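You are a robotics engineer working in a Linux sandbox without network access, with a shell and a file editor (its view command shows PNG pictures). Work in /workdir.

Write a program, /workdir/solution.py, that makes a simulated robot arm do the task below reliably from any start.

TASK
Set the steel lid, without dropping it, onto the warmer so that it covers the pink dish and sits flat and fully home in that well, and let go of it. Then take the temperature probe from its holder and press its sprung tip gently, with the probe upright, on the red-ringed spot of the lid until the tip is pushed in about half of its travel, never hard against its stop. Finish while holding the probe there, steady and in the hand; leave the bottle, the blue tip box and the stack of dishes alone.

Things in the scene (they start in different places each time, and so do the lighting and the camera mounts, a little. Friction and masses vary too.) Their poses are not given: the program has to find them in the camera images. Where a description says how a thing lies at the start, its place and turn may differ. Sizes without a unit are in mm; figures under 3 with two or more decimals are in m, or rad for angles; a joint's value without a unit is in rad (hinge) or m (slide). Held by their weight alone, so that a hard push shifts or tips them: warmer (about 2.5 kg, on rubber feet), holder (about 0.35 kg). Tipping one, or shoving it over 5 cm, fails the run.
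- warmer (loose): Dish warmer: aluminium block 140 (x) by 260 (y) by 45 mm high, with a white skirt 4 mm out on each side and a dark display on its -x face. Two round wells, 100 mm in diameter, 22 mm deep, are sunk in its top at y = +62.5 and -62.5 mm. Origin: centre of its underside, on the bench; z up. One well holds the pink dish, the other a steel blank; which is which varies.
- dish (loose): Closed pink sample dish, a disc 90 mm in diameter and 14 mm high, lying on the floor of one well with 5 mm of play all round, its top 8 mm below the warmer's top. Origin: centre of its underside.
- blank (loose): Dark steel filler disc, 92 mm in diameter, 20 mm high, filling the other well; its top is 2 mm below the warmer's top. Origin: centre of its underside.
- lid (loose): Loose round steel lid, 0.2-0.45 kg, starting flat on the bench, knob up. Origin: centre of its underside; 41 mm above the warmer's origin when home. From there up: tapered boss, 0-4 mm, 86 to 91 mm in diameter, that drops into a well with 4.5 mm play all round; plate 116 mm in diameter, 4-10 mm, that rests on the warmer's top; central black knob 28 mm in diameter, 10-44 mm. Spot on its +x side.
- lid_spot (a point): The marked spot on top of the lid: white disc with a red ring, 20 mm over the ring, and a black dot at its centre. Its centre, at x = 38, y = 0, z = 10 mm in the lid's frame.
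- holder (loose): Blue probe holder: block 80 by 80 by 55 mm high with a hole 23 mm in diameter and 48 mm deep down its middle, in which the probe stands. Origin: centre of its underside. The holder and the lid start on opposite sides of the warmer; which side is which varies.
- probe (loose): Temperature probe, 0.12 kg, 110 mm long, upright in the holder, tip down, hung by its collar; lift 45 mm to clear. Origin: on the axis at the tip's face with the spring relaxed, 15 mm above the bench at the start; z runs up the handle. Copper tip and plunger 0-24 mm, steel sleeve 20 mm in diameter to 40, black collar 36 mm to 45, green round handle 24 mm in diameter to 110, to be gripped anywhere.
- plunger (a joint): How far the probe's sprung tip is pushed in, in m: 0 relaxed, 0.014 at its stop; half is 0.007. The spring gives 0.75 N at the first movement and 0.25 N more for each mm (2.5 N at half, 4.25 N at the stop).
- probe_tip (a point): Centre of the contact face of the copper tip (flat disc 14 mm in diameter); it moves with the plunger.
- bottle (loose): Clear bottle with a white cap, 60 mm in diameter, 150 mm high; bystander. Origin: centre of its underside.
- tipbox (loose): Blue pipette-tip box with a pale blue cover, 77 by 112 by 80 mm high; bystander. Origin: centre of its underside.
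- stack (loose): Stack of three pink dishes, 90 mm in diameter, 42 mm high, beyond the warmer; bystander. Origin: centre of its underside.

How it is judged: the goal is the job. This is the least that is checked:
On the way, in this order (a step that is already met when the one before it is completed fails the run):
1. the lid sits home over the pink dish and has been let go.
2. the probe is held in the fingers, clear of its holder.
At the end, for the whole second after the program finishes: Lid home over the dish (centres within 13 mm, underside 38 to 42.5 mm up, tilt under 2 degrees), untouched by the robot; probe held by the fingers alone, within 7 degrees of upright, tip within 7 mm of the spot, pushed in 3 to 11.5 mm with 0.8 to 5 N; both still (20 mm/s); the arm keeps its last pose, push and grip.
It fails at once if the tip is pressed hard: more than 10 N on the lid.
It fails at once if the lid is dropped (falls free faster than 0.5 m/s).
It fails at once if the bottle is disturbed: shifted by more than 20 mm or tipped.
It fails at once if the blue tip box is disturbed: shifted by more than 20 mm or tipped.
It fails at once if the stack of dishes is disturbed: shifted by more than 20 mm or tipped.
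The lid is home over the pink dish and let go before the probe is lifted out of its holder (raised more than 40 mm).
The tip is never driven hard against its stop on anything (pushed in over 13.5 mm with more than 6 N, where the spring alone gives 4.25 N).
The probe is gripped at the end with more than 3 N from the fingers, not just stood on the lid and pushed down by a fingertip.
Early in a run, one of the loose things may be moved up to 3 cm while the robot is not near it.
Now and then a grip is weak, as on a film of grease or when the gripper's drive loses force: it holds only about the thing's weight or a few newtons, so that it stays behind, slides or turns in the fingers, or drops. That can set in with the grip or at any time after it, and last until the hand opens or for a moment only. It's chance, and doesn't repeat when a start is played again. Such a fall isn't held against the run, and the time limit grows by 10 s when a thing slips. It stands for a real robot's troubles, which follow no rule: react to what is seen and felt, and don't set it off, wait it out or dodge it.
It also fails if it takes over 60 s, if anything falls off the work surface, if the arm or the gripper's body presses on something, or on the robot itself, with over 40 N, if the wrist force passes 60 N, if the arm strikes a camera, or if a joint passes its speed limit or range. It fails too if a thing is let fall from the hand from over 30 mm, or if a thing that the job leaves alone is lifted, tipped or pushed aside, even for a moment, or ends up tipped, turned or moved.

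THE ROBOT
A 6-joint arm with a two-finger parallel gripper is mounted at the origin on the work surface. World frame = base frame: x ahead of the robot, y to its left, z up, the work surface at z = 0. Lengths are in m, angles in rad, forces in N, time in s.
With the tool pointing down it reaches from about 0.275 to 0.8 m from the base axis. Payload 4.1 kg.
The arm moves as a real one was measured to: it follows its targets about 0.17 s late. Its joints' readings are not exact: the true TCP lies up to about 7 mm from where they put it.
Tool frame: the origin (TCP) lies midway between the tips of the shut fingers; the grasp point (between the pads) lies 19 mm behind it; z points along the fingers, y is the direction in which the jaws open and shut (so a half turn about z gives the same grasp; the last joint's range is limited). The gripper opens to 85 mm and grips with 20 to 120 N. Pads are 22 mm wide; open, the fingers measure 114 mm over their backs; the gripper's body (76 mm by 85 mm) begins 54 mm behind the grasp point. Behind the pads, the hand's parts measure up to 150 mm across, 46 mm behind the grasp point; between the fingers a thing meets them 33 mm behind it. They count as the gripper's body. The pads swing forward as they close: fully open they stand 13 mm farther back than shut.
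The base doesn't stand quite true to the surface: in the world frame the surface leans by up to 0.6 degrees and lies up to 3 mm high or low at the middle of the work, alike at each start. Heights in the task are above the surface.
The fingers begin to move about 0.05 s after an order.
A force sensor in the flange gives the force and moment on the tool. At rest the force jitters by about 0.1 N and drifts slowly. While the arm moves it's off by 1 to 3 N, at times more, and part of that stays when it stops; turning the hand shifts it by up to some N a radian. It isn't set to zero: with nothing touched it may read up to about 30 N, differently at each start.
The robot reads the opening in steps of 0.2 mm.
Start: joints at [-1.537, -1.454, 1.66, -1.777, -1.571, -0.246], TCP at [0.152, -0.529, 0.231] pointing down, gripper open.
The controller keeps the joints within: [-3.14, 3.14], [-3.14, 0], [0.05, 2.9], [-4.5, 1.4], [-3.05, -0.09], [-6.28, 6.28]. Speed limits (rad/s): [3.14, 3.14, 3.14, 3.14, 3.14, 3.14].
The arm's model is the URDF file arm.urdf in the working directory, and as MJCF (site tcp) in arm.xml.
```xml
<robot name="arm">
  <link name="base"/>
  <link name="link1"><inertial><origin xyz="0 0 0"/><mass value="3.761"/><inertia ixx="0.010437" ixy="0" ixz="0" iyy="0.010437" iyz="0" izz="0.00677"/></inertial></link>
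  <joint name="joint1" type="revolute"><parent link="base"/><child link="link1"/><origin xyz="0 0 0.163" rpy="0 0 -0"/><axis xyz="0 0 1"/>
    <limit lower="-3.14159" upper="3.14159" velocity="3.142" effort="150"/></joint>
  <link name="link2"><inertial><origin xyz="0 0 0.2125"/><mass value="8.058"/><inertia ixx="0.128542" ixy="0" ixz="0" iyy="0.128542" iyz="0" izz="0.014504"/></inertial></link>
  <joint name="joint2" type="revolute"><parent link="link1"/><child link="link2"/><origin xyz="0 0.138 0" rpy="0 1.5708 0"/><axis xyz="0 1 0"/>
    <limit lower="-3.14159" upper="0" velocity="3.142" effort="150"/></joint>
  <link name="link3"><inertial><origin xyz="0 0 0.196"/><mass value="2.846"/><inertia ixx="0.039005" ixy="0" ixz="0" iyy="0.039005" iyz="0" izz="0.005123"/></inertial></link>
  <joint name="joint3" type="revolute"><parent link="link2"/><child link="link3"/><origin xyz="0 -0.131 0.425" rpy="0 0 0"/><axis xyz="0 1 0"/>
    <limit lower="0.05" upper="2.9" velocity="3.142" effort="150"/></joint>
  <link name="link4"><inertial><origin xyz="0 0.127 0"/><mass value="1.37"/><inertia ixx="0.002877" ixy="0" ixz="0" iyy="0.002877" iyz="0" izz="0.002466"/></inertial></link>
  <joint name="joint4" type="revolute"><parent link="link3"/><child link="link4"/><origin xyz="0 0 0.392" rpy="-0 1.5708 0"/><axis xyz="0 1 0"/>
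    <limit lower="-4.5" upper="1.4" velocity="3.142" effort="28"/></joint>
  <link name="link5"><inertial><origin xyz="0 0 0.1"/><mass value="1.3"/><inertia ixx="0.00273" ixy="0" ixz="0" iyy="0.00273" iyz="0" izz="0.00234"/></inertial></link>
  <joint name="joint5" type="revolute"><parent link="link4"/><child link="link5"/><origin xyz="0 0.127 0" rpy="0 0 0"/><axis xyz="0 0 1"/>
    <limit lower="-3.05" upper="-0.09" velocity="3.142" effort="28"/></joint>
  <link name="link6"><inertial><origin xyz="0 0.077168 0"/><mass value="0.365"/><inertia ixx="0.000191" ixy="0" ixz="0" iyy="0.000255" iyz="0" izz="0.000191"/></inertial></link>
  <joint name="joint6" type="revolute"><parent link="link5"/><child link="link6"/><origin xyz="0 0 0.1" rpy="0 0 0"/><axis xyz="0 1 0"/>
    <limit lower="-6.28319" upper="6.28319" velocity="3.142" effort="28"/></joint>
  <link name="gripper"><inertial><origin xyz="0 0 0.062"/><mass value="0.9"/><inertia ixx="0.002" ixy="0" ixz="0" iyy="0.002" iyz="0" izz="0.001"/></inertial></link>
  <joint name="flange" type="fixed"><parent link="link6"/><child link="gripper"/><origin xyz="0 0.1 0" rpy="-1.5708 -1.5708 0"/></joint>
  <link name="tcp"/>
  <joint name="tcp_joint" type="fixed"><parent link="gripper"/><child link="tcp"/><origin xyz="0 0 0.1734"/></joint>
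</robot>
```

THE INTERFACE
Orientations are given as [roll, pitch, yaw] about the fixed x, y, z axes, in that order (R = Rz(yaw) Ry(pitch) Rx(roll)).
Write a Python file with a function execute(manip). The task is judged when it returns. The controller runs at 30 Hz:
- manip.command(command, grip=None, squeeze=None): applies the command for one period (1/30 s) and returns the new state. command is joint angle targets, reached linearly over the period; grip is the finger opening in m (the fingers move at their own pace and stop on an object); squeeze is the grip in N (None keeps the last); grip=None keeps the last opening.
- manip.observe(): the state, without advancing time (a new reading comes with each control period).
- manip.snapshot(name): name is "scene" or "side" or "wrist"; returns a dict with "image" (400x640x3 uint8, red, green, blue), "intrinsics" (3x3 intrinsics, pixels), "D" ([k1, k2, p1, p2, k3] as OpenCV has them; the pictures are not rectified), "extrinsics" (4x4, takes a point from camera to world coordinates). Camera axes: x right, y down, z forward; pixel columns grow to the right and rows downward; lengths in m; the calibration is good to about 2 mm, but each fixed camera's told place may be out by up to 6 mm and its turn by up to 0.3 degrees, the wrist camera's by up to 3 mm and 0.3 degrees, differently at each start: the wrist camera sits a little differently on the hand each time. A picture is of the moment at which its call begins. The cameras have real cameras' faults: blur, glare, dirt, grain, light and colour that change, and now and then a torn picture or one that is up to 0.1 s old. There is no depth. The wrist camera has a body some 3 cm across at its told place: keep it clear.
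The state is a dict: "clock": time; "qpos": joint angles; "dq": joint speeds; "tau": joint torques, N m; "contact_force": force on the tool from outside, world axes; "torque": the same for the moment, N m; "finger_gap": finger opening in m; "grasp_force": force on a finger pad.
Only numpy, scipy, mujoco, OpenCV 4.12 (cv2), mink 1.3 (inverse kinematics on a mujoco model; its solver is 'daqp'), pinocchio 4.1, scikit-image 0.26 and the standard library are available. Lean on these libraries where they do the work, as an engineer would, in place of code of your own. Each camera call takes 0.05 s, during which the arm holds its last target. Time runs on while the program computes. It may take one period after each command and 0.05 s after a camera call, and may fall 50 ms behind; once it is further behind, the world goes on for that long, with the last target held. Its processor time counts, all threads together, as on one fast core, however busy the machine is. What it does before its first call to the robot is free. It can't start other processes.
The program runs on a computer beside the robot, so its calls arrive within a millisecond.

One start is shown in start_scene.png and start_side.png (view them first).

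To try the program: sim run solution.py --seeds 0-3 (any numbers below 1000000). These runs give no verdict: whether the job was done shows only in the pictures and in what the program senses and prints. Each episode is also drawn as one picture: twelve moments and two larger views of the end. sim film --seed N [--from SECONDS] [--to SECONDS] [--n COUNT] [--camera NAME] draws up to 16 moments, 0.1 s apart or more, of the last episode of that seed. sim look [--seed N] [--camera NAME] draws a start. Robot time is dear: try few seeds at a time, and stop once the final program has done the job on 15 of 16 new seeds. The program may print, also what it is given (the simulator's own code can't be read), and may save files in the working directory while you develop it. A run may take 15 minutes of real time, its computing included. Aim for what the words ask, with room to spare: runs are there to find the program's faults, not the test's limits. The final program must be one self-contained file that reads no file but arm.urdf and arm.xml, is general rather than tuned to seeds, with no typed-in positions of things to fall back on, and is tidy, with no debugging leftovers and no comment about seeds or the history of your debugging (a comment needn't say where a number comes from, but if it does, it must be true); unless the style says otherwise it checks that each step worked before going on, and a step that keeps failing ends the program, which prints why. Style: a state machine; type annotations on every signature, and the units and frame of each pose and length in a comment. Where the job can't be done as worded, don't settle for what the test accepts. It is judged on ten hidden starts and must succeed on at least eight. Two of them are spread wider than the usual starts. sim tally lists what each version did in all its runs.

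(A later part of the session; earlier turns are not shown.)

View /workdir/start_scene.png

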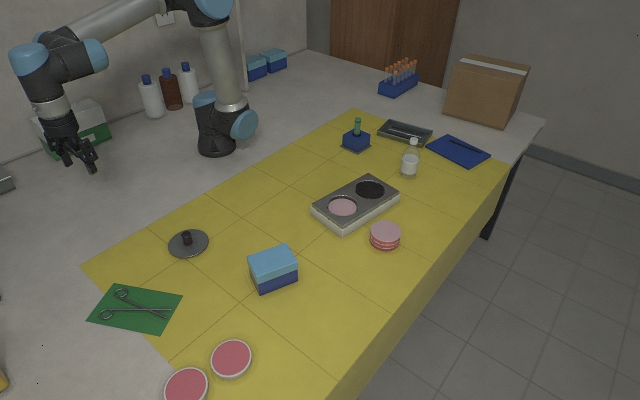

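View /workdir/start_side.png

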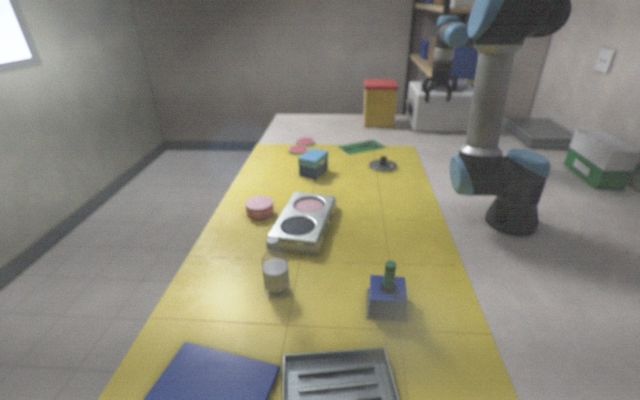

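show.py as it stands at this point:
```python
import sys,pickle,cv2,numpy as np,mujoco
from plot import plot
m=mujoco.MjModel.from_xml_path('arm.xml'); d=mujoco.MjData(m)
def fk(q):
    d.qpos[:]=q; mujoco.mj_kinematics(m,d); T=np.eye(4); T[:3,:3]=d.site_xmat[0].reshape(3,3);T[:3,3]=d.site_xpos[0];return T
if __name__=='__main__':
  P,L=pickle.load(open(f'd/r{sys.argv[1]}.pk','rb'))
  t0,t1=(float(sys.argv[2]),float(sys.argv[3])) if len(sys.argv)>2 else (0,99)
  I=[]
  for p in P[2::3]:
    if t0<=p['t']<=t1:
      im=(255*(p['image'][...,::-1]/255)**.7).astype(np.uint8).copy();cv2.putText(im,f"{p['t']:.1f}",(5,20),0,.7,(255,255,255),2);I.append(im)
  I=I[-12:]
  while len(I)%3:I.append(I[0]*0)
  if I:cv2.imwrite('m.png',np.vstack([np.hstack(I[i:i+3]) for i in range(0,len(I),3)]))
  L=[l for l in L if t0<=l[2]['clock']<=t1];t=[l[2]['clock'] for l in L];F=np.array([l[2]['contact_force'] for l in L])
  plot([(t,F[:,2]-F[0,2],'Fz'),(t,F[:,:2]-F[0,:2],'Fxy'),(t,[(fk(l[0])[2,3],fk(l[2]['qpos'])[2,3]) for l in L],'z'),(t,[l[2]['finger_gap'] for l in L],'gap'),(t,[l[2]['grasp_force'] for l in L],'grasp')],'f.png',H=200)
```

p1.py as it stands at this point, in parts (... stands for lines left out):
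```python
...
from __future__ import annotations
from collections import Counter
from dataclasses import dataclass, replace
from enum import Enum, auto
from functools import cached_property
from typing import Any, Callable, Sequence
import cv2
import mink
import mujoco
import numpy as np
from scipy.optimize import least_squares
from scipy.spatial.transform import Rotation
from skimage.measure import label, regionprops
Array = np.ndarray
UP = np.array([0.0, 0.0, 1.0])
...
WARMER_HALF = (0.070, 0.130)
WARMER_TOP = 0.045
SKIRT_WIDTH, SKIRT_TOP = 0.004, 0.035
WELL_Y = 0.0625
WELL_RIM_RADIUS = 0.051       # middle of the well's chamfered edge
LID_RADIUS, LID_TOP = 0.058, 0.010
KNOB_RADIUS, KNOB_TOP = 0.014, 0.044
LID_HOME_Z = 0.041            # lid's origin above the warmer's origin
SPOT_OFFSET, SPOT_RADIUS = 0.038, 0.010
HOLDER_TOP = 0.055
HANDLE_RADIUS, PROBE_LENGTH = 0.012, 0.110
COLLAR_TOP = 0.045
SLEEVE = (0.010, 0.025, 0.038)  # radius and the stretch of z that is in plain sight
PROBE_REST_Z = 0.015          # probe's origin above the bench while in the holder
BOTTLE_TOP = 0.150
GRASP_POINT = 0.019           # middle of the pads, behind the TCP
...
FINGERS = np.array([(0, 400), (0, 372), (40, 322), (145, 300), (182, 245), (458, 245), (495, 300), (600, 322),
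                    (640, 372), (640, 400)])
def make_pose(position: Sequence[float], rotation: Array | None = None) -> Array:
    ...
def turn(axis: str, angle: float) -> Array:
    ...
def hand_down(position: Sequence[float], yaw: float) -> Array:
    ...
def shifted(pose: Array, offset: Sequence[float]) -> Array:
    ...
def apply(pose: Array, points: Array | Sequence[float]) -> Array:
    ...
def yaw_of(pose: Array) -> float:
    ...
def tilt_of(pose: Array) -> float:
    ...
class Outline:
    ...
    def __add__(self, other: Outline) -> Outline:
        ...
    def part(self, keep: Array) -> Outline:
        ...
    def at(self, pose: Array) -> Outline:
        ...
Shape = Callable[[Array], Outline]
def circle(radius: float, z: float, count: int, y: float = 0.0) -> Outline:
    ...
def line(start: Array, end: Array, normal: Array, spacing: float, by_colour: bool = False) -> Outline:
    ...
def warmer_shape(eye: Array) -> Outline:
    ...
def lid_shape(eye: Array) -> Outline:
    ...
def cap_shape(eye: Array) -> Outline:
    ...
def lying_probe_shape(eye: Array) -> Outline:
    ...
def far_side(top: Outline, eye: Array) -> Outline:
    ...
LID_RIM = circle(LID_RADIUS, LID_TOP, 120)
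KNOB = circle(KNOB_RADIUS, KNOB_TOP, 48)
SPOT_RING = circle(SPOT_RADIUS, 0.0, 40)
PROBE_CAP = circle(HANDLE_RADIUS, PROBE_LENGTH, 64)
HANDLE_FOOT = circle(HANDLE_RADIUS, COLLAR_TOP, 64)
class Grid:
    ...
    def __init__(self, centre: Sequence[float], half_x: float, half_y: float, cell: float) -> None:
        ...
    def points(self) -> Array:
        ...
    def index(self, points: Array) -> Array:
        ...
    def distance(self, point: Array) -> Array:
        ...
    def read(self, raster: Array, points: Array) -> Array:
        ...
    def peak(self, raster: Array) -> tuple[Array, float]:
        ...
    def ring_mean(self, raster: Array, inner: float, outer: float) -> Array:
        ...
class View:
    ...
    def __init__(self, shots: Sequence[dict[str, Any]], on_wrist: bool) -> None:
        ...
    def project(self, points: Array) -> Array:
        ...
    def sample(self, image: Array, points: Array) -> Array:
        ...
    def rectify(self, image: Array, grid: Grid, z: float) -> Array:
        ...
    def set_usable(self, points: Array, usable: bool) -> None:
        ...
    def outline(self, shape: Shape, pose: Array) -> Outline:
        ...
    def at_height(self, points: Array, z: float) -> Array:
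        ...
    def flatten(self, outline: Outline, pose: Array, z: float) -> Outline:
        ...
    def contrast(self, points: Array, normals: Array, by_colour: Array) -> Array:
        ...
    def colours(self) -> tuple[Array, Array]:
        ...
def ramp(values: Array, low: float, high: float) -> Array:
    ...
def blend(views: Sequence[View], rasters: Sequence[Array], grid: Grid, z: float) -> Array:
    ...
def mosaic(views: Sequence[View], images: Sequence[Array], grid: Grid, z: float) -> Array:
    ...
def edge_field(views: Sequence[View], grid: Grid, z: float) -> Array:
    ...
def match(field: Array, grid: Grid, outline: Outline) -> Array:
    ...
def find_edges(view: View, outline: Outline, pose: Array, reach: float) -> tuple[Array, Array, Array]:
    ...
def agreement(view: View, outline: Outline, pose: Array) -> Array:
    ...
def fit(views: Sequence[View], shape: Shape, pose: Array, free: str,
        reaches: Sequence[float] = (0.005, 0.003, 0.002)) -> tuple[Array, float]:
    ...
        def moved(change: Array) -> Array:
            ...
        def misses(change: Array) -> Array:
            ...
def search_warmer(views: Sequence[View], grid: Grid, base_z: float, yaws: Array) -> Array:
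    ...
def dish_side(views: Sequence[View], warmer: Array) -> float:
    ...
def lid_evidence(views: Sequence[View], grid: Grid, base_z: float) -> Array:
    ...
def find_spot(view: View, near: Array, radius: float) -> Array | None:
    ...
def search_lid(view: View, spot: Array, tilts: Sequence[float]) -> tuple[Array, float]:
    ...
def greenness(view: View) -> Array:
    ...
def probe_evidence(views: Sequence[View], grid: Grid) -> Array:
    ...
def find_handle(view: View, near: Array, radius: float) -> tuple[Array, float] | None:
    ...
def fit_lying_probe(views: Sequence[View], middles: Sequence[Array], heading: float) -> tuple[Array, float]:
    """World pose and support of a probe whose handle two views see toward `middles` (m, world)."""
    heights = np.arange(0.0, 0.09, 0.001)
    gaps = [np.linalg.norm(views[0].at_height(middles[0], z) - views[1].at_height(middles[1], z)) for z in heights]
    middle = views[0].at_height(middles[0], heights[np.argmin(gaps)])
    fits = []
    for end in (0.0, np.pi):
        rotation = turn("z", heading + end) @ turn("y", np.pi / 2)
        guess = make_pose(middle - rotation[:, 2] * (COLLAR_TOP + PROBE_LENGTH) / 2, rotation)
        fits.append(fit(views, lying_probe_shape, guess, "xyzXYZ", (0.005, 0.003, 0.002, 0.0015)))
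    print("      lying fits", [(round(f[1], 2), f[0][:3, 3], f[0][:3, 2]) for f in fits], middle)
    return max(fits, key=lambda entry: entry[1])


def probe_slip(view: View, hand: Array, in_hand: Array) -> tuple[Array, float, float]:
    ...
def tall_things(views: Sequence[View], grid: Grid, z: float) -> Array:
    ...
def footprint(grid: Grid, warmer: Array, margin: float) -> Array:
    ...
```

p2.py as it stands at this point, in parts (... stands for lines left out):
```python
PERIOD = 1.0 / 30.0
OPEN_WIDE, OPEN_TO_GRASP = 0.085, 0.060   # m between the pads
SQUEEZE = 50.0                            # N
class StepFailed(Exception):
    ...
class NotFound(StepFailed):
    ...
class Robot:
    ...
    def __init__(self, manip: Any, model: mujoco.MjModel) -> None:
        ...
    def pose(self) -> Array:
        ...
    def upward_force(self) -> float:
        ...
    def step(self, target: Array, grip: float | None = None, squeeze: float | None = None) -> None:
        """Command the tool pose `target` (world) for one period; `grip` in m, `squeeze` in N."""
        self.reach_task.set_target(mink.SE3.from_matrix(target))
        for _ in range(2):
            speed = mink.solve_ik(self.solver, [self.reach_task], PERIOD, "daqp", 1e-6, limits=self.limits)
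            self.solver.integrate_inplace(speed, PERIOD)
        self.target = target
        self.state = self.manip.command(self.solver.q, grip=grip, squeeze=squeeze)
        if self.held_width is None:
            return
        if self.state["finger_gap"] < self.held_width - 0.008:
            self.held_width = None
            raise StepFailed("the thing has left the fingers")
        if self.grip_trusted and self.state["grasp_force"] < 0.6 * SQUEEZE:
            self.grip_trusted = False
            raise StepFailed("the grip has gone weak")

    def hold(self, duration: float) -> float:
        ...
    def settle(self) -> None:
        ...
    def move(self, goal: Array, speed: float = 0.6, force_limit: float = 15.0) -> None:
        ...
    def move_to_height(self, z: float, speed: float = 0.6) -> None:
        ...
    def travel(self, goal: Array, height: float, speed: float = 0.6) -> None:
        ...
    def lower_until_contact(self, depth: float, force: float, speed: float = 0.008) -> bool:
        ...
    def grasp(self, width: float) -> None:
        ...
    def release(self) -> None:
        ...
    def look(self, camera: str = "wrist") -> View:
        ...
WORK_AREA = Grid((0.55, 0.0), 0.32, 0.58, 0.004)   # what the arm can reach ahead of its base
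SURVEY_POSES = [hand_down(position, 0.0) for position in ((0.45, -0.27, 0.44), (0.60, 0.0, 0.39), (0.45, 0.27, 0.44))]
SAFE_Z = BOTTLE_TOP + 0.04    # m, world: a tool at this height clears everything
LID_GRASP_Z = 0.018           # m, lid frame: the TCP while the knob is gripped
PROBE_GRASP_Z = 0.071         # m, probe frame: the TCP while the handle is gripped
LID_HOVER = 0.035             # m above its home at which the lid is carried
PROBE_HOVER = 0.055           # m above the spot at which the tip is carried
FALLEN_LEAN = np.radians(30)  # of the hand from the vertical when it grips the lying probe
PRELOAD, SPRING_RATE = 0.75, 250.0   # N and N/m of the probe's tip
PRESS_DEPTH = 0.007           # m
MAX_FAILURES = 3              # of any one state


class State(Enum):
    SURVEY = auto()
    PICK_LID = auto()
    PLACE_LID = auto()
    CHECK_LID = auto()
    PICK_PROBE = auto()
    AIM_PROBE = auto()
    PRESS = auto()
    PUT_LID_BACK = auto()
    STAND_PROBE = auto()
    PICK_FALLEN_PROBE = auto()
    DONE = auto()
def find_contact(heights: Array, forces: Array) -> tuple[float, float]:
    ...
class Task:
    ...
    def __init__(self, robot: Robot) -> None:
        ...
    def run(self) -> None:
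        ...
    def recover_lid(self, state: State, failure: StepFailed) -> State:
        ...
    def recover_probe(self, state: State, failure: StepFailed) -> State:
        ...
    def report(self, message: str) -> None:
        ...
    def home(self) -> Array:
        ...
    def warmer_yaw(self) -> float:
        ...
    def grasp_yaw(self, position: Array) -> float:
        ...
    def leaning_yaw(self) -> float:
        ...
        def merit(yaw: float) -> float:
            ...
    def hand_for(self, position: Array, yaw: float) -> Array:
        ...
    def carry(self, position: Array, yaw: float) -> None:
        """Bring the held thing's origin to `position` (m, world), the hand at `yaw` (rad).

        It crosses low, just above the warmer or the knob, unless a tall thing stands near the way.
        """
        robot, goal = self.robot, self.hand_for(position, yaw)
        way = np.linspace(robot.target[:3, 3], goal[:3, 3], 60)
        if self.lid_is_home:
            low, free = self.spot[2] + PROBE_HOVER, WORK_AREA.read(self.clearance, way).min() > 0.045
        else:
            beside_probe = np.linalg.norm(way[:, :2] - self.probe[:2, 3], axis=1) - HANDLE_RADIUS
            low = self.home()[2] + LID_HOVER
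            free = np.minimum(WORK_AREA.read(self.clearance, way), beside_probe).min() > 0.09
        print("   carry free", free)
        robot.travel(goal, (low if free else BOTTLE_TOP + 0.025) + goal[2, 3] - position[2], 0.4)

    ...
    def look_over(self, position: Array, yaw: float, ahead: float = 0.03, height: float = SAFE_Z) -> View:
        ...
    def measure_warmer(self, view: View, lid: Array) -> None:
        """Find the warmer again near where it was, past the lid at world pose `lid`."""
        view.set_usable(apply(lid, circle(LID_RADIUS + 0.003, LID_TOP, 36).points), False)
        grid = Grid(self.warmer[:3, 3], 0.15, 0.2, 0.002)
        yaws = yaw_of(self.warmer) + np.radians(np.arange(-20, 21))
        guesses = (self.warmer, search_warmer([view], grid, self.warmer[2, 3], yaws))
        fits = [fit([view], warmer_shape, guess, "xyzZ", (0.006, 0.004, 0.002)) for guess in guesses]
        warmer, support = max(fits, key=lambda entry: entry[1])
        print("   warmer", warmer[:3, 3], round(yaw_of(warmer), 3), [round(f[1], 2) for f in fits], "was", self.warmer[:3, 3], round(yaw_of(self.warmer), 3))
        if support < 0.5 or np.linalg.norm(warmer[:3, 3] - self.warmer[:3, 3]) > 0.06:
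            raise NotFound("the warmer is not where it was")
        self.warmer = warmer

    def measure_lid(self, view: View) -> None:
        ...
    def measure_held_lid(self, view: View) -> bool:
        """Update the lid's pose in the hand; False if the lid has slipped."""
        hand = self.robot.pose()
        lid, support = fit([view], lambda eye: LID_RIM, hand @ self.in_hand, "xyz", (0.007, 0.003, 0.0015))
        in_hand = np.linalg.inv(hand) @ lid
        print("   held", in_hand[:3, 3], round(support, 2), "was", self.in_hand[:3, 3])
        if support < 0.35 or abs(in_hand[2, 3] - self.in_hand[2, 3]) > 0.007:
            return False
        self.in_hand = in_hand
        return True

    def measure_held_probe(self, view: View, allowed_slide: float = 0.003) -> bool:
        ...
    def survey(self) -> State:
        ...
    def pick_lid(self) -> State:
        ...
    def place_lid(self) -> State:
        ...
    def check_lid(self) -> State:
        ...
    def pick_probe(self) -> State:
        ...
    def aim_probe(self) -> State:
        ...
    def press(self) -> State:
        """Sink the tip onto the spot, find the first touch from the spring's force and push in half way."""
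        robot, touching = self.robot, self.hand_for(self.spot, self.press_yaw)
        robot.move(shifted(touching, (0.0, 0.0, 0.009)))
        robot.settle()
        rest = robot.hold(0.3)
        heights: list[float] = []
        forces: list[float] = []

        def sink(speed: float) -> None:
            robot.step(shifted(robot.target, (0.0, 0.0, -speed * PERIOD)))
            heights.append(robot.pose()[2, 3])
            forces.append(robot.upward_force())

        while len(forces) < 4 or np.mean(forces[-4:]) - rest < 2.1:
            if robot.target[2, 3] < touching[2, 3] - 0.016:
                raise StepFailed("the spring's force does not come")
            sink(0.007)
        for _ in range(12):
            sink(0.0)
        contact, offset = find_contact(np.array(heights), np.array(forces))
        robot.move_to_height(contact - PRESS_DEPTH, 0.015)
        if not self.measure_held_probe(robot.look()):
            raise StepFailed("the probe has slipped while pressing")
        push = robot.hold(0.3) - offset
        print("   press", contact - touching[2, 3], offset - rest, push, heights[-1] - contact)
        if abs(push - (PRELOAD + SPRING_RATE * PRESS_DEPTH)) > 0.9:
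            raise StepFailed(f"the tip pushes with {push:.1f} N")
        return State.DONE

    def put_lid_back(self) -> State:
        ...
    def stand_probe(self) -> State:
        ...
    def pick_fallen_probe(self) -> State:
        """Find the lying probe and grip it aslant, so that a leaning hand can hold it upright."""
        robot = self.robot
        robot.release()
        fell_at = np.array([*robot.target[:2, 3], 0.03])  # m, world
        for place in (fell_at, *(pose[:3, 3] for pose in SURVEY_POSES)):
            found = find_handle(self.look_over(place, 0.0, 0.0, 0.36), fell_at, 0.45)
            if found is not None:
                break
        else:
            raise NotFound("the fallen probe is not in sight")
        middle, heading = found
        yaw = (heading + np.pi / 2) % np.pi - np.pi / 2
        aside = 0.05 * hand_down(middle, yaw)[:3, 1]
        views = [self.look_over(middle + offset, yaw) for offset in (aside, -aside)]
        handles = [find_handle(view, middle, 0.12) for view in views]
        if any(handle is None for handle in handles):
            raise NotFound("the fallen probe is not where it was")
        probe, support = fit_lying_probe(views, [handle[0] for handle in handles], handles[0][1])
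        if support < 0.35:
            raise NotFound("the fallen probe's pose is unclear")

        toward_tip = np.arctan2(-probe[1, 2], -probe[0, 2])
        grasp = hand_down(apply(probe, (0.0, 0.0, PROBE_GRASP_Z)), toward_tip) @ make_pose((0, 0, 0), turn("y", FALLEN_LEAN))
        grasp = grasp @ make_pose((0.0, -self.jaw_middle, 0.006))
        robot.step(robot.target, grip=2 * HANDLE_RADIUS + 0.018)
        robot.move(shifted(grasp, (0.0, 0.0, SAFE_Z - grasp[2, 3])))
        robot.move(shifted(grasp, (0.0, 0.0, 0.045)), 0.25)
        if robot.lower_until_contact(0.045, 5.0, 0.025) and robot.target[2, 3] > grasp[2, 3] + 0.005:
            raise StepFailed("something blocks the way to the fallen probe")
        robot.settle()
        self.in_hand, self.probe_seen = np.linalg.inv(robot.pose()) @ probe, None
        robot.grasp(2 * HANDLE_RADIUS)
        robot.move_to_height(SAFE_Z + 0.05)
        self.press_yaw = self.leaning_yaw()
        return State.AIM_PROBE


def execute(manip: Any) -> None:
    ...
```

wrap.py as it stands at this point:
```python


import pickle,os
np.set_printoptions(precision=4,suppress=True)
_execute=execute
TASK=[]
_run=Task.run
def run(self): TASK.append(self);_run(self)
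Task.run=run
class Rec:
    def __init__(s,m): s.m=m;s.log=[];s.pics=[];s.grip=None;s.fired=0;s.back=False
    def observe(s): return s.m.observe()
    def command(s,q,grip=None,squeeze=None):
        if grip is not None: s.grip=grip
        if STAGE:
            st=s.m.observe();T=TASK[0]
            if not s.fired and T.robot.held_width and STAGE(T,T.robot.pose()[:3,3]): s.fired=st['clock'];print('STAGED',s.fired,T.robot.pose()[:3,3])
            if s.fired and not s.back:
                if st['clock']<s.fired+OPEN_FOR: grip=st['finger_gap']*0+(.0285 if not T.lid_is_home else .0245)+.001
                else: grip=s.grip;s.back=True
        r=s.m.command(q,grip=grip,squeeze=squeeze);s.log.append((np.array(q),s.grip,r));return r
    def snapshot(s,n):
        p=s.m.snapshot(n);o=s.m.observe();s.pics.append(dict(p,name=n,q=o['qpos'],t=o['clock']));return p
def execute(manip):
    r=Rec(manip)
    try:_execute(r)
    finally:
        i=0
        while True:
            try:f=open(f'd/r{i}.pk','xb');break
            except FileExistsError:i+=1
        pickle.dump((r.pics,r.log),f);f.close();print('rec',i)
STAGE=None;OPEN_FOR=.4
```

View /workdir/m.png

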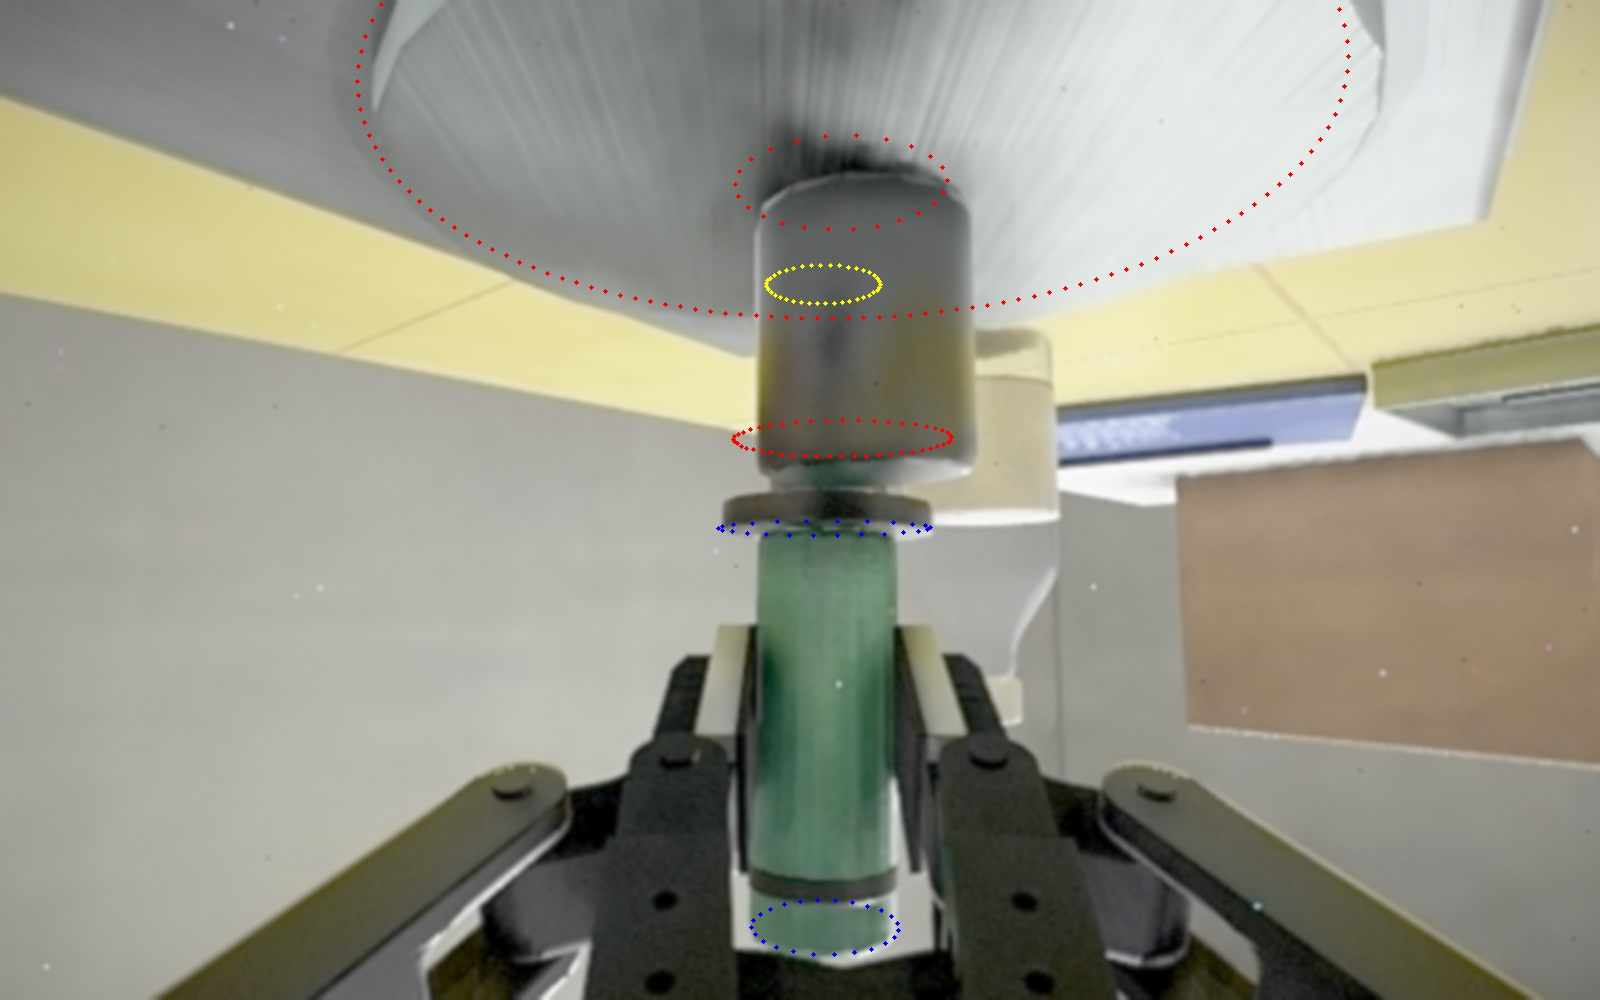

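```bash
cd /workdir; python3 - <<'E'
s=open('p1.py').read()
def rep(a,b):
    global s
    assert a in s,a
    s=s.replace(a,b)
rep('''    print("      lying fits", [(round(f[1], 2), f[0][:3, 3], f[0][:3, 2]) for f in fits], middle)
    return max(fits, key=lambda entry: entry[1])''','''
    def merit(entry: tuple[Array, float]) -> float:
        """The right way round, the picture is copper at the tip and black at the collar."""
        tip, collar = (apply(entry[0], np.linspace(low * UP, high * UP, 8))[None] for low, high in ((0.0, 0.02), (0.041, 0.044)))
        return entry[1] + views[0].sample(views[0].colours[0], tip).mean() - views[0].sample(views[0].tone, collar).mean()

    print("      lying fits", [(round(f[1], 2), merit(f), f[0][:3, 3], f[0][:3, 2]) for f in fits], middle)
    return max(fits, key=merit)''')
open('p1.py','w').write(s)
s=open('p2.py').read()
rep("MAX_FAILURES = 3 ","MAX_FAILURES = 4 ")
rep("< 0.6 * SQUEEZE","< 0.7 * SQUEEZE")
rep("        robot.move(shifted(touching, (0.0, 0.0, 0.009)))\n","        margin = 0.016 if self.probe_seen is None else 0.009  # a leaning hand knows its height less well\n        robot.move(shifted(touching, (0.0, 0.0, margin)))\n")
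rep("touching[2, 3] - 0.016","touching[2, 3] - PRESS_DEPTH - margin - 0.002")
rep("- position[2], 0.4)","- position[2], 0.35)")
open('p2.py','w').write(s)
s=open('wrap.py').read()
rep("        r=s.m.command(q,grip=grip,squeeze=squeeze);","        r=s.m.command(q,grip=grip,squeeze=squeeze);")
open('wrap.py','w').write(s)
E
mk(){ cat p1.py p2.py wrap.py > $1; echo "$2" >> $1; }
mk st2.py "STAGE=lambda T,p: not T.lid_is_home and p[2]>.07 and abs((np.linalg.inv(T.warmer)@np.r_[p,1])[1])<.185"
mk st3.py "OPEN_FOR=.1;STAGE=lambda T,p: T.lid_is_home and np.linalg.norm(p[:2]-T.spot[:2])<.01 and p[2]<T.spot[2]+.073"
F(){ grep -v -e drawn -e ring -e printed | awk '/^seed|peaks/{p=0;print} /STAGED|Traceback/{p=1} p'; }
sim run st2.py --seeds 14-15 | F;  sim run st3.py --seeds 16-17 | F
```

```text
seed 14: ran (31.44 s, 0.88 s of it while the program computed)
  peaks (forces smoothed over 0.04 s; joint_speed as a share of its limit): {'wrist_N': 25.79, 'joint_speed': 0.38}
    STAGED 11.275 [0.5575 0.2136 0.0886]
     11.3 s  PLACE_LID failed: the grip has gone weak
     11.3 s  PLACE_LID
       carry free True
     12.0 s  PLACE_LID failed: the hand met something on its way
     12.0 s  PLACE_LID
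       carry free True
       held [0.006  0.001  0.0418] 0.86 was [-0.0008  0.0005  0.0144]
       warmer [0.5162 0.0188 0.0036] 0.18 [0.73, 0.53] was [ 0.518   0.0228 -0.0015] 0.176
       contact [-0.0008 -0.0003  0.0266]
     14.8 s  CHECK_LID
          lid fits [(0.85, 0.042, 0.1), (0.45, 0.019, 21.5)]
       lid [0.5099 0.0813 0.0419] 0.0 0.85 was [0.5042 0.08   0.0713]
       warmer [0.5172 0.0198 0.0041] 0.178 [0.89, 0.89] was [0.5162 0.0188 0.0036] 0.18
       miss [ 0.0038  0.     -0.0032] [0.5055 0.0429 0.0519]
     16.0 s  PICK_PROBE
       probe [ 0.4286 -0.4173  0.0164] 1.9 0.85 [ 0.4285 -0.4174  0.015 ]
          slip -0.0034999999999999927 0.0 0.76266086
     21.5 s  AIM_PROBE
       carry free True
          slip 0.0010000000000000113 -0.5 0.7637966
       spot [0.5052 0.0432 0.0519] [0.5055 0.0429 0.0519]
     25.1 s  PRESS
          slip -0.00049999999999999 0.0 0.77074754
       press -0.001003079359730874 -0.03032219641430922 2.640154455710346 -0.007392797221649733
     30.1 s  DONE
    rec 19
seed 15: ran (39.53 s, 1.25 s of it while the program computed)
  peaks (forces smoothed over 0.04 s; joint_speed as a share of its limit): {'wrist_N': 10.39, 'joint_speed': 0.5}
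    STAGED 11.65 [0.4708 0.2496 0.0914]
     11.7 s  PLACE_LID failed: the grip has gone weak
     11.7 s  PLACE_LID
       carry free True
     11.9 s  PLACE_LID failed: the hand met something on its way
     11.9 s  PLACE_LID
       carry free True
     12.2 s  PLACE_LID failed: the thing has left the fingers
     12.2 s  PICK_LID
          lid fits [(0.9, 0.0, 0.5), (0.88, 0.008, 3.0)]
       lid [0.4735 0.2866 0.0006] 0.0 0.9 was [0.4436 0.1623 0.    ]
          lid fits [(0.94, 0.001, 0.4), (0.75, 0.018, 6.1)]
       lid [0.4728 0.2858 0.0007] 0.0 0.94 was [0.4735 0.2866 0.0006]
       held [ 0.0002 -0.0025  0.016 ] 0.9 was [0.    0.    0.018]
     18.1 s  PLACE_LID
       carry free True
       held [ 0.0006 -0.0027  0.0155] 0.82 was [ 0.0002 -0.0025  0.016 ]
       warmer [0.4616 0.0634 0.0047] -0.23 [0.81, 0.81] was [ 0.4597  0.0652 -0.0011] -0.232
       contact [ 0.0002 -0.     -0.0009]
     23.4 s  CHECK_LID
          lid fits [(0.84, 0.042, 0.3), (0.29, 0.011, 11.0)]
       lid [0.4761 0.1252 0.042 ] 0.0 0.84 was [0.476  0.1242 0.0449]
       warmer [0.4618 0.0645 0.0048] -0.231 [0.9, 0.9] was [0.4616 0.0634 0.0047] -0.23
       miss [ 0.     -0.0001 -0.0037] [0.4806 0.0869 0.052 ]
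     24.6 s  PICK_PROBE
       probe [ 0.3517 -0.2622  0.0159] 1.93 0.85 [ 0.3517 -0.2622  0.015 ]
          slip -0.003999999999999993 1.0 0.52303493
     30.1 s  AIM_PROBE
       carry free True
          slip 0.0015000000000000117 -1.5000000000000002 0.4385825
       spot [0.4802 0.0874 0.052 ] [0.4806 0.0869 0.052 ]
     33.2 s  PRESS
          slip 1.0408340855860843e-17 0.0 0.4664639
       press -0.00048475380858716 -0.18772083639939918 2.601590111831839 -0.0077000000000002206
     38.2 s  DONE
    rec 20
2 run
seed 16: ran (43.48 s, 1.76 s of it while the program computed)
  peaks (forces smoothed over 0.04 s; joint_speed as a share of its limit): {'wrist_N': 6.48, 'joint_speed': 0.36}
    STAGED 29.0833 [0.47   0.172  0.1247]
     29.1 s  PRESS failed: the grip has gone weak
     29.1 s  STAND_PROBE
          slip 0.0025000000000000126 0.0 0.7971302
     31.5 s  PICK_PROBE
       probe [0.4699 0.1722 0.0506] 1.78 0.82 [0.47   0.172  0.0518]
          slip -0.002499999999999992 0.0 0.80770963
     36.0 s  AIM_PROBE
       carry free True
          slip 1.0408340855860843e-17 0.0 0.7995947
       spot [0.4701 0.1722 0.0518] [0.47   0.1721 0.0518]
     37.1 s  PRESS
          slip 1.0408340855860843e-17 0.0 0.78933585
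       press 0.000376538205399346 0.3249779982334231 2.446359556552361 -0.004400000000000126
     41.9 s  DONE
    rec 21
seed 17: ran (41.6 s, 1.58 s of it while the program computed)
  peaks (forces smoothed over 0.04 s; joint_speed as a share of its limit): {'wrist_N': 8.42, 'joint_speed': 0.55}
    STAGED 28.1667 [0.5785 0.0659 0.1293]
     28.2 s  PRESS failed: the grip has gone weak
     28.2 s  STAND_PROBE
          slip 0.007000000000000017 0.0 0.7807083
     29.5 s  PICK_PROBE
       probe [0.5787 0.066  0.0523] 1.73 0.81 [0.5789 0.0663 0.0564]
          slip -0.002499999999999992 0.5 0.75437236
     33.9 s  AIM_PROBE
       carry free True
          slip 1.0408340855860843e-17 -0.5 0.7889024
       spot [0.5785 0.066  0.0564] [0.5786 0.0661 0.0564]
     35.0 s  PRESS
          slip 0.0005000000000000109 0.0 0.79086554
       press -0.0024466847298648814 0.34913660998855756 2.7028070931920527 -0.00548061009456223
     40.1 s  DONE
    rec 22
2 run
```

```bash
cd /workdir; python3 - <<'E'
s=open('p2.py').read()
def rep(a,b):
    global s
    assert a in s,a
    s=s.replace(a,b)
rep('''        if support < 0.35 or abs(in_hand[2, 3] - self.in_hand[2, 3]) > 0.007:
            return False
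        self.in_hand = in_hand
        return True
''','''        if support < 0.35:
            return False
        slide, self.in_hand = in_hand[2, 3] - self.in_hand[2, 3], in_hand
        return abs(slide) < 0.007
''')
rep("MAX_FAILURES = 4","MAX_FAILURES = 5")
rep('"xyzZ", (0.006, 0.004, 0.002)) for guess','"xyzZ", (0.009, 0.006, 0.004, 0.003, 0.002)) for guess')
open('p2.py','w').write(s)
E
cat > t8.py <<'E'
from p1 import *
from show import fk
import pickle,time,sys
np.set_printoptions(precision=3,suppress=True);cv2.setNumThreads(1);rng=np.random.default_rng(0)
g=Grid((.55,0),.32,.58,.004)
for r in list(range(1,17))+[22]:
  P,L=pickle.load(open(f'd/r{r}.pk','rb'));P=P[:27]
  V=[View(P[i:i+3],P[i]['name']=='wrist') for i in range(0,len(P),3)];H=[fk(p['q']) for p in P[2::3]]
  W=search_warmer(V[:5],g,0,np.radians(np.arange(0,360,2)));W,s=fit(V[2:5],warmer_shape,W,'xyzZ',(.007,.004))
  el=~footprint(g,W,.025);o=[]
  for vs in (V[:5],V[:2]):
    e=probe_evidence(vs,g)*el;p,ps=g.peak(e);e2=lid_evidence(vs,g,0)*el*(g.distance(p)>.09);l,ls=g.peak(e2)
    o.append((p,l));print(r,'probe %.2f/%.2f lid %.2f/%.2f'%(ps,e[g.distance(p)>.06].max(),ls,e2[g.distance(l)>.06].max()),end=' | ')
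  print('fixed err %.3f %.3f'%tuple(np.linalg.norm(a-b) for a,b in zip(*o)),end=' ')
  if r>8:
    k=[k for k in range(6,9) if H[k][2,3]>.08 and H[k][2,3]<.11][0];v=V[k];v.set_usable(apply(H[k],circle(.061,.006,36).points),False)
    R=(.009,.006,.004,.003,.002);ref,s0=fit([v],warmer_shape,W,'xyzZ',R);res=[]
    for _ in range(4):
      a=rng.uniform(0,6.28);c=W[:3,3]+.03*np.array([np.cos(a),np.sin(a),0])
      w=search_warmer([v],Grid(c,.15,.2,.002),W[2,3],yaw_of(W)+rng.uniform(-.15,.15)+np.radians(np.arange(-20,21)));w,s=fit([v],warmer_shape,w,'xyzZ',R)
      res.append('%.1f(%.2f)'%(1e3*np.linalg.norm((apply(w,(0,WELL_Y,0))-apply(ref,(0,WELL_Y,0)))[:2]),s))
    print('%.2f'%s0,*res,end='')
  print()
E
python3 t8.py
mk(){ cat p1.py p2.py wrap.py > $1; echo "$2" >> $1; }
mk st2.py "OPEN_FOR=.6;STAGE=lambda T,p: not T.lid_is_home and p[2]>.07 and abs((np.linalg.inv(T.warmer)@np.r_[p,1])[1])<.178"
sed -i 's/(.0285 if not/(.05 if not/' st2.py
F(){ grep -v -e drawn -e ring -e printed | awk '/^seed|peaks/{p=0;print} /STAGED|Traceback/{p=1} /PICK_PROBE/{p=0} /DONE|giving|rec/{print} p'; }
sim run st2.py --seeds 18-20 | F
```

```text
1 probe 0.76/0.08 lid 1.17/0.69 | 1 probe 0.48/0.16 lid 0.94/0.45 | fixed err 0.008 0.020 
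2 probe 0.52/0.07 lid 0.86/0.50 | 2 probe 0.19/0.08 lid 0.98/0.40 | fixed err 0.006 0.006 
3 probe 0.43/0.06 lid 1.17/0.54 | 3 probe 0.06/0.06 lid 0.99/0.55 | fixed err 0.932 0.028 
4 probe 0.61/0.10 lid 0.94/0.63 | 4 probe 0.29/0.03 lid 0.77/0.40 | fixed err 0.008 0.023 
5 probe 0.74/0.07 lid 1.21/0.64 | 5 probe 0.29/0.14 lid 0.84/0.47 | fixed err 0.004 0.025 
6 probe 0.64/0.06 lid 1.24/0.65 | 6 probe 0.13/0.07 lid 0.98/0.51 | fixed err 0.009 0.006 
7 probe 0.69/0.05 lid 1.02/0.65 | 7 probe 0.30/0.09 lid 0.87/0.51 | fixed err 0.000 0.008 
8 probe 0.57/0.05 lid 1.18/0.60 | 8 probe 0.12/0.07 lid 0.64/0.50 | fixed err 0.029 0.013 
9 probe 0.70/0.06 lid 0.94/0.48 | 9 probe 0.21/0.08 lid 0.97/0.38 | fixed err 0.013 0.020 0.86 0.0(0.86) 0.0(0.86) 0.0(0.86) 0.0(0.86)
10 probe 0.74/0.07 lid 0.86/0.62 | 10 probe 0.12/0.08 lid 0.89/0.47 | fixed err 0.027 0.011 0.82 0.1(0.82) 0.0(0.82) 0.0(0.82) 0.0(0.82)
11 probe 0.31/0.02 lid 1.17/0.48 | 11 probe 0.16/0.10 lid 0.72/0.43 | fixed err 0.016 0.024 0.79 0.0(0.79) 0.0(0.79) 0.0(0.79) 0.0(0.79)
12 probe 0.76/0.09 lid 1.05/0.65 | 12 probe 0.23/0.04 lid 0.87/0.45 | fixed err 0.004 0.029 0.76 0.0(0.75) 0.0(0.75) 0.0(0.75) 0.0(0.75)
13 probe 0.69/0.14 lid 1.21/0.54 | 13 probe 0.40/0.21 lid 1.01/0.45 | fixed err 0.004 0.028 0.85 0.2(0.84) 0.1(0.84) 0.2(0.84) 0.1(0.84)
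14 probe 0.64/0.11 lid 0.82/0.58 | 14 probe 0.22/0.16 lid 1.01/0.51 | fixed err 0.004 0.026 0.80 0.0(0.80) 0.0(0.80) 0.0(0.80) 0.0(0.80)
15 probe 0.68/0.14 lid 1.19/0.70 | 15 probe 0.34/0.14 lid 0.84/0.58 | fixed err 0.000 0.029 0.77 5.7(0.69) 5.1(0.74) 6.3(0.67) 6.2(0.67)
16 probe 0.71/0.05 lid 1.14/0.65 | 16 probe 0.07/0.04 lid 0.78/0.47 | fixed err 0.006 0.030 0.85 0.0(0.85) 0.0(0.85) 0.0(0.84) 0.0(0.85)
22 probe 0.73/0.19 lid 1.14/0.51 | 22 probe 0.27/0.12 lid 1.00/0.47 | fixed err 0.004 0.018 0.81 0.0(0.82) 0.0(0.82) 0.0(0.82) 0.0(0.82)
seed 18: ran (38.75 s, 1.22 s of it while the program computed)
  peaks (forces smoothed over 0.04 s; joint_speed as a share of its limit): {'wrist_N': 9.74, 'joint_speed': 0.49}
    STAGED 11.2083 [0.4099 0.2898 0.0947]
     11.3 s  PLACE_LID failed: the grip has gone weak
     11.3 s  PUT_LID_BACK
       carry free True
     12.1 s  PUT_LID_BACK failed: the thing has left the fingers
     12.1 s  PICK_LID
          lid fits [(0.88, 0.002, 1.0), (0.81, 0.015, 1.9)]
       lid [0.4096 0.3055 0.0017] 0.0 0.88 was [0.4092 0.2916 0.    ]
       held [0.0001 0.0004 0.0198] 0.84 was [-0.     0.     0.018]
     16.8 s  PLACE_LID
       carry free True
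       held [0.0004 0.0005 0.0178] 0.76 was [0.0001 0.0004 0.0198]
       warmer [0.5825 0.0685 0.0053] 2.928 [0.78, 0.78] was [0.5838 0.0695 0.0004] 2.925
       contact [ 0.0001 -0.     -0.002 ]
     22.5 s  CHECK_LID
          lid fits [(0.64, 0.045, 1.1), (0.17, -0.001, 2.6)]
       lid [0.5697 0.0078 0.0434] 0.0 0.64 was [0.5694 0.0073 0.0443]
       warmer [0.5833 0.0689 0.0044] 2.925 [0.83, 0.83] was [0.5825 0.0685 0.0053] 2.928
       miss [-0.0002 -0.0001 -0.002 ] [0.5352 0.025  0.0534]
     37.5 s  DONE
    rec 23
seed 19: ran (40.02 s, 1.27 s of it while the program computed)
  peaks (forces smoothed over 0.04 s; joint_speed as a share of its limit): {'wrist_N': 8.58, 'joint_speed': 0.42}
    STAGED 12.75 [ 0.4463 -0.1108  0.0908]
     12.8 s  PLACE_LID failed: the grip has gone weak
     12.8 s  PLACE_LID
       carry free True
     13.7 s  PLACE_LID failed: the thing has left the fingers
     13.7 s  PICK_LID
          lid fits [(0.87, 0.045, 0.2), (0.53, 0.007, 9.8)]
       lid [ 0.4714 -0.0456  0.0454] 0.0 0.87 was [0.5096 0.0537 0.    ]
          lid fits [(0.84, 0.047, 0.4), (0.3, 0.006, 7.8)]
       lid [ 0.4724 -0.0458  0.047 ] 0.0 0.83 was [ 0.4714 -0.0456  0.0454]
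       held [-0.0015 -0.0016  0.0181] 0.79 was [ 0.    -0.     0.018]
     19.2 s  PLACE_LID
       carry free True
       held [-0.0015 -0.0013  0.0184] 0.73 was [-0.0015 -0.0016  0.0181]
       warmer [0.55   0.0453 0.005 ] -0.224 [0.83, 0.82] was [ 0.552   0.0454 -0.002 ] -0.226
       contact [ 0.0002  0.     -0.0033]
     24.2 s  CHECK_LID
          lid fits [(0.78, 0.048, 1.7), (0.23, 0.007, 19.8)]
       lid [0.5666 0.1077 0.0476] 0.0 0.74 was [0.564  0.1062 0.0427]
       warmer [0.5519 0.0447 0.0035] -0.229 [0.92, 0.92] was [0.55   0.0453 0.005 ] -0.224
       miss [0.0004 0.0021 0.0031] [0.5906 0.1354 0.0576]
     38.7 s  DONE
    rec 24
seed 20: ran (54.29 s, 1.54 s of it while the program computed)
  peaks (forces smoothed over 0.04 s; joint_speed as a share of its limit): {'wrist_N': 9.53, 'joint_speed': 0.41}
    STAGED 19.2 [ 0.5238 -0.2789  0.1928]
     19.3 s  PLACE_LID failed: the grip has gone weak
     19.3 s  PLACE_LID
       carry free True
     20.1 s  PLACE_LID failed: the thing has left the fingers
     20.1 s  PICK_LID
     21.7 s  SURVEY
       survey [ 0.5725 -0.1027 -0.0002] 0.92 0.25
       survey probe [0.366 0.276] 0.61
       survey lid [ 0.418 -0.212] 1.29
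     26.8 s  PICK_LID
          lid fits [(0.94, 0.001, 0.6), (0.94, 0.002, 0.5)]
       lid [ 0.4185 -0.2126  0.0015] 0.0 0.94 was [ 0.418 -0.212  0.   ]
       held [-0.0002  0.0002  0.0179] 0.91 was [0.    0.    0.018]
     32.2 s  PLACE_LID
       carry free True
       held [-0.0002 -0.0001  0.0172] 0.9 was [-0.0002  0.0002  0.0179]
       warmer [ 0.572  -0.1041  0.0057] -3.128 [0.82, 0.82] was [ 0.5725 -0.1027 -0.0002] -3.13
       contact [ 0.     -0.     -0.0026]
     37.5 s  CHECK_LID
          lid fits [(0.76, 0.042, 0.2), (0.76, 0.042, 0.2)]
       lid [ 0.573  -0.1667  0.0422] 0.0 0.76 was [ 0.5729 -0.1667  0.0441]
       warmer [ 0.5738 -0.1039  0.0054] -3.129 [0.89, 0.89] was [ 0.572  -0.1041  0.0057] -3.128
       miss [-0.0015 -0.0003 -0.0042] [ 0.5383 -0.1845  0.0522]
     53.0 s  DONE
    rec 25
```

```bash
cd /workdir; cat > t9.py <<'E'
from p1 import *
from show import fk
import pickle
np.set_printoptions(precision=4,suppress=True)
g=Grid((.55,0),.32,.58,.004)
P,L=pickle.load(open(f'd/r15.pk','rb'));P=P[:27]
V=[View(P[i:i+3],P[i]['name']=='wrist') for i in range(0,len(P),3)];H=[fk(p['q']) for p in P[2::3]]
W=search_warmer(V[:5],g,0,np.radians(np.arange(0,360,2)));W,s=fit(V[2:5],warmer_shape,W,'xyzZ',(.007,.004))
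k=[k for k in range(6,9) if H[k][2,3]>.08 and H[k][2,3]<.11][0];v=V[k];v.set_usable(apply(H[k],circle(.061,.006,36).points),False)
R=(.009,.006,.004,.003,.002);ref,s0=fit([v],warmer_shape,W,'xyzZ',R)
w0=search_warmer([v],Grid(W[:3,3]+(.02,.02,0),.15,.2,.002),W[2,3],yaw_of(W)+np.radians(np.arange(-20,21)));w,s=fit([v],warmer_shape,w0,'xyzZ',R)
im=cv2.resize((v.tone*255).astype(np.uint8)[...,::-1],None,fx=2.5,fy=2.5,interpolation=cv2.INTER_CUBIC)
for T,c in((ref,(0,0,255)),(w,(255,0,0)),(w0,(0,160,0))):
  print(T[:3,3],yaw_of(T))
  for u in v.project(apply(T,v.outline(warmer_shape,T).points)):cv2.circle(im,np.rint((u+.5)*2.5-.5).astype(int).tolist(),2,c,-1)
cv2.imwrite('m.png',im)
E
python3 t9.py
```

View /workdir/m.png

```text
[0.5166 0.0205 0.0039] 0.17683686781909408
[0.5133 0.0198 0.0038] 0.21839990901082698
[ 0.5159  0.0157 -0.0015] 0.2280040741015242
```

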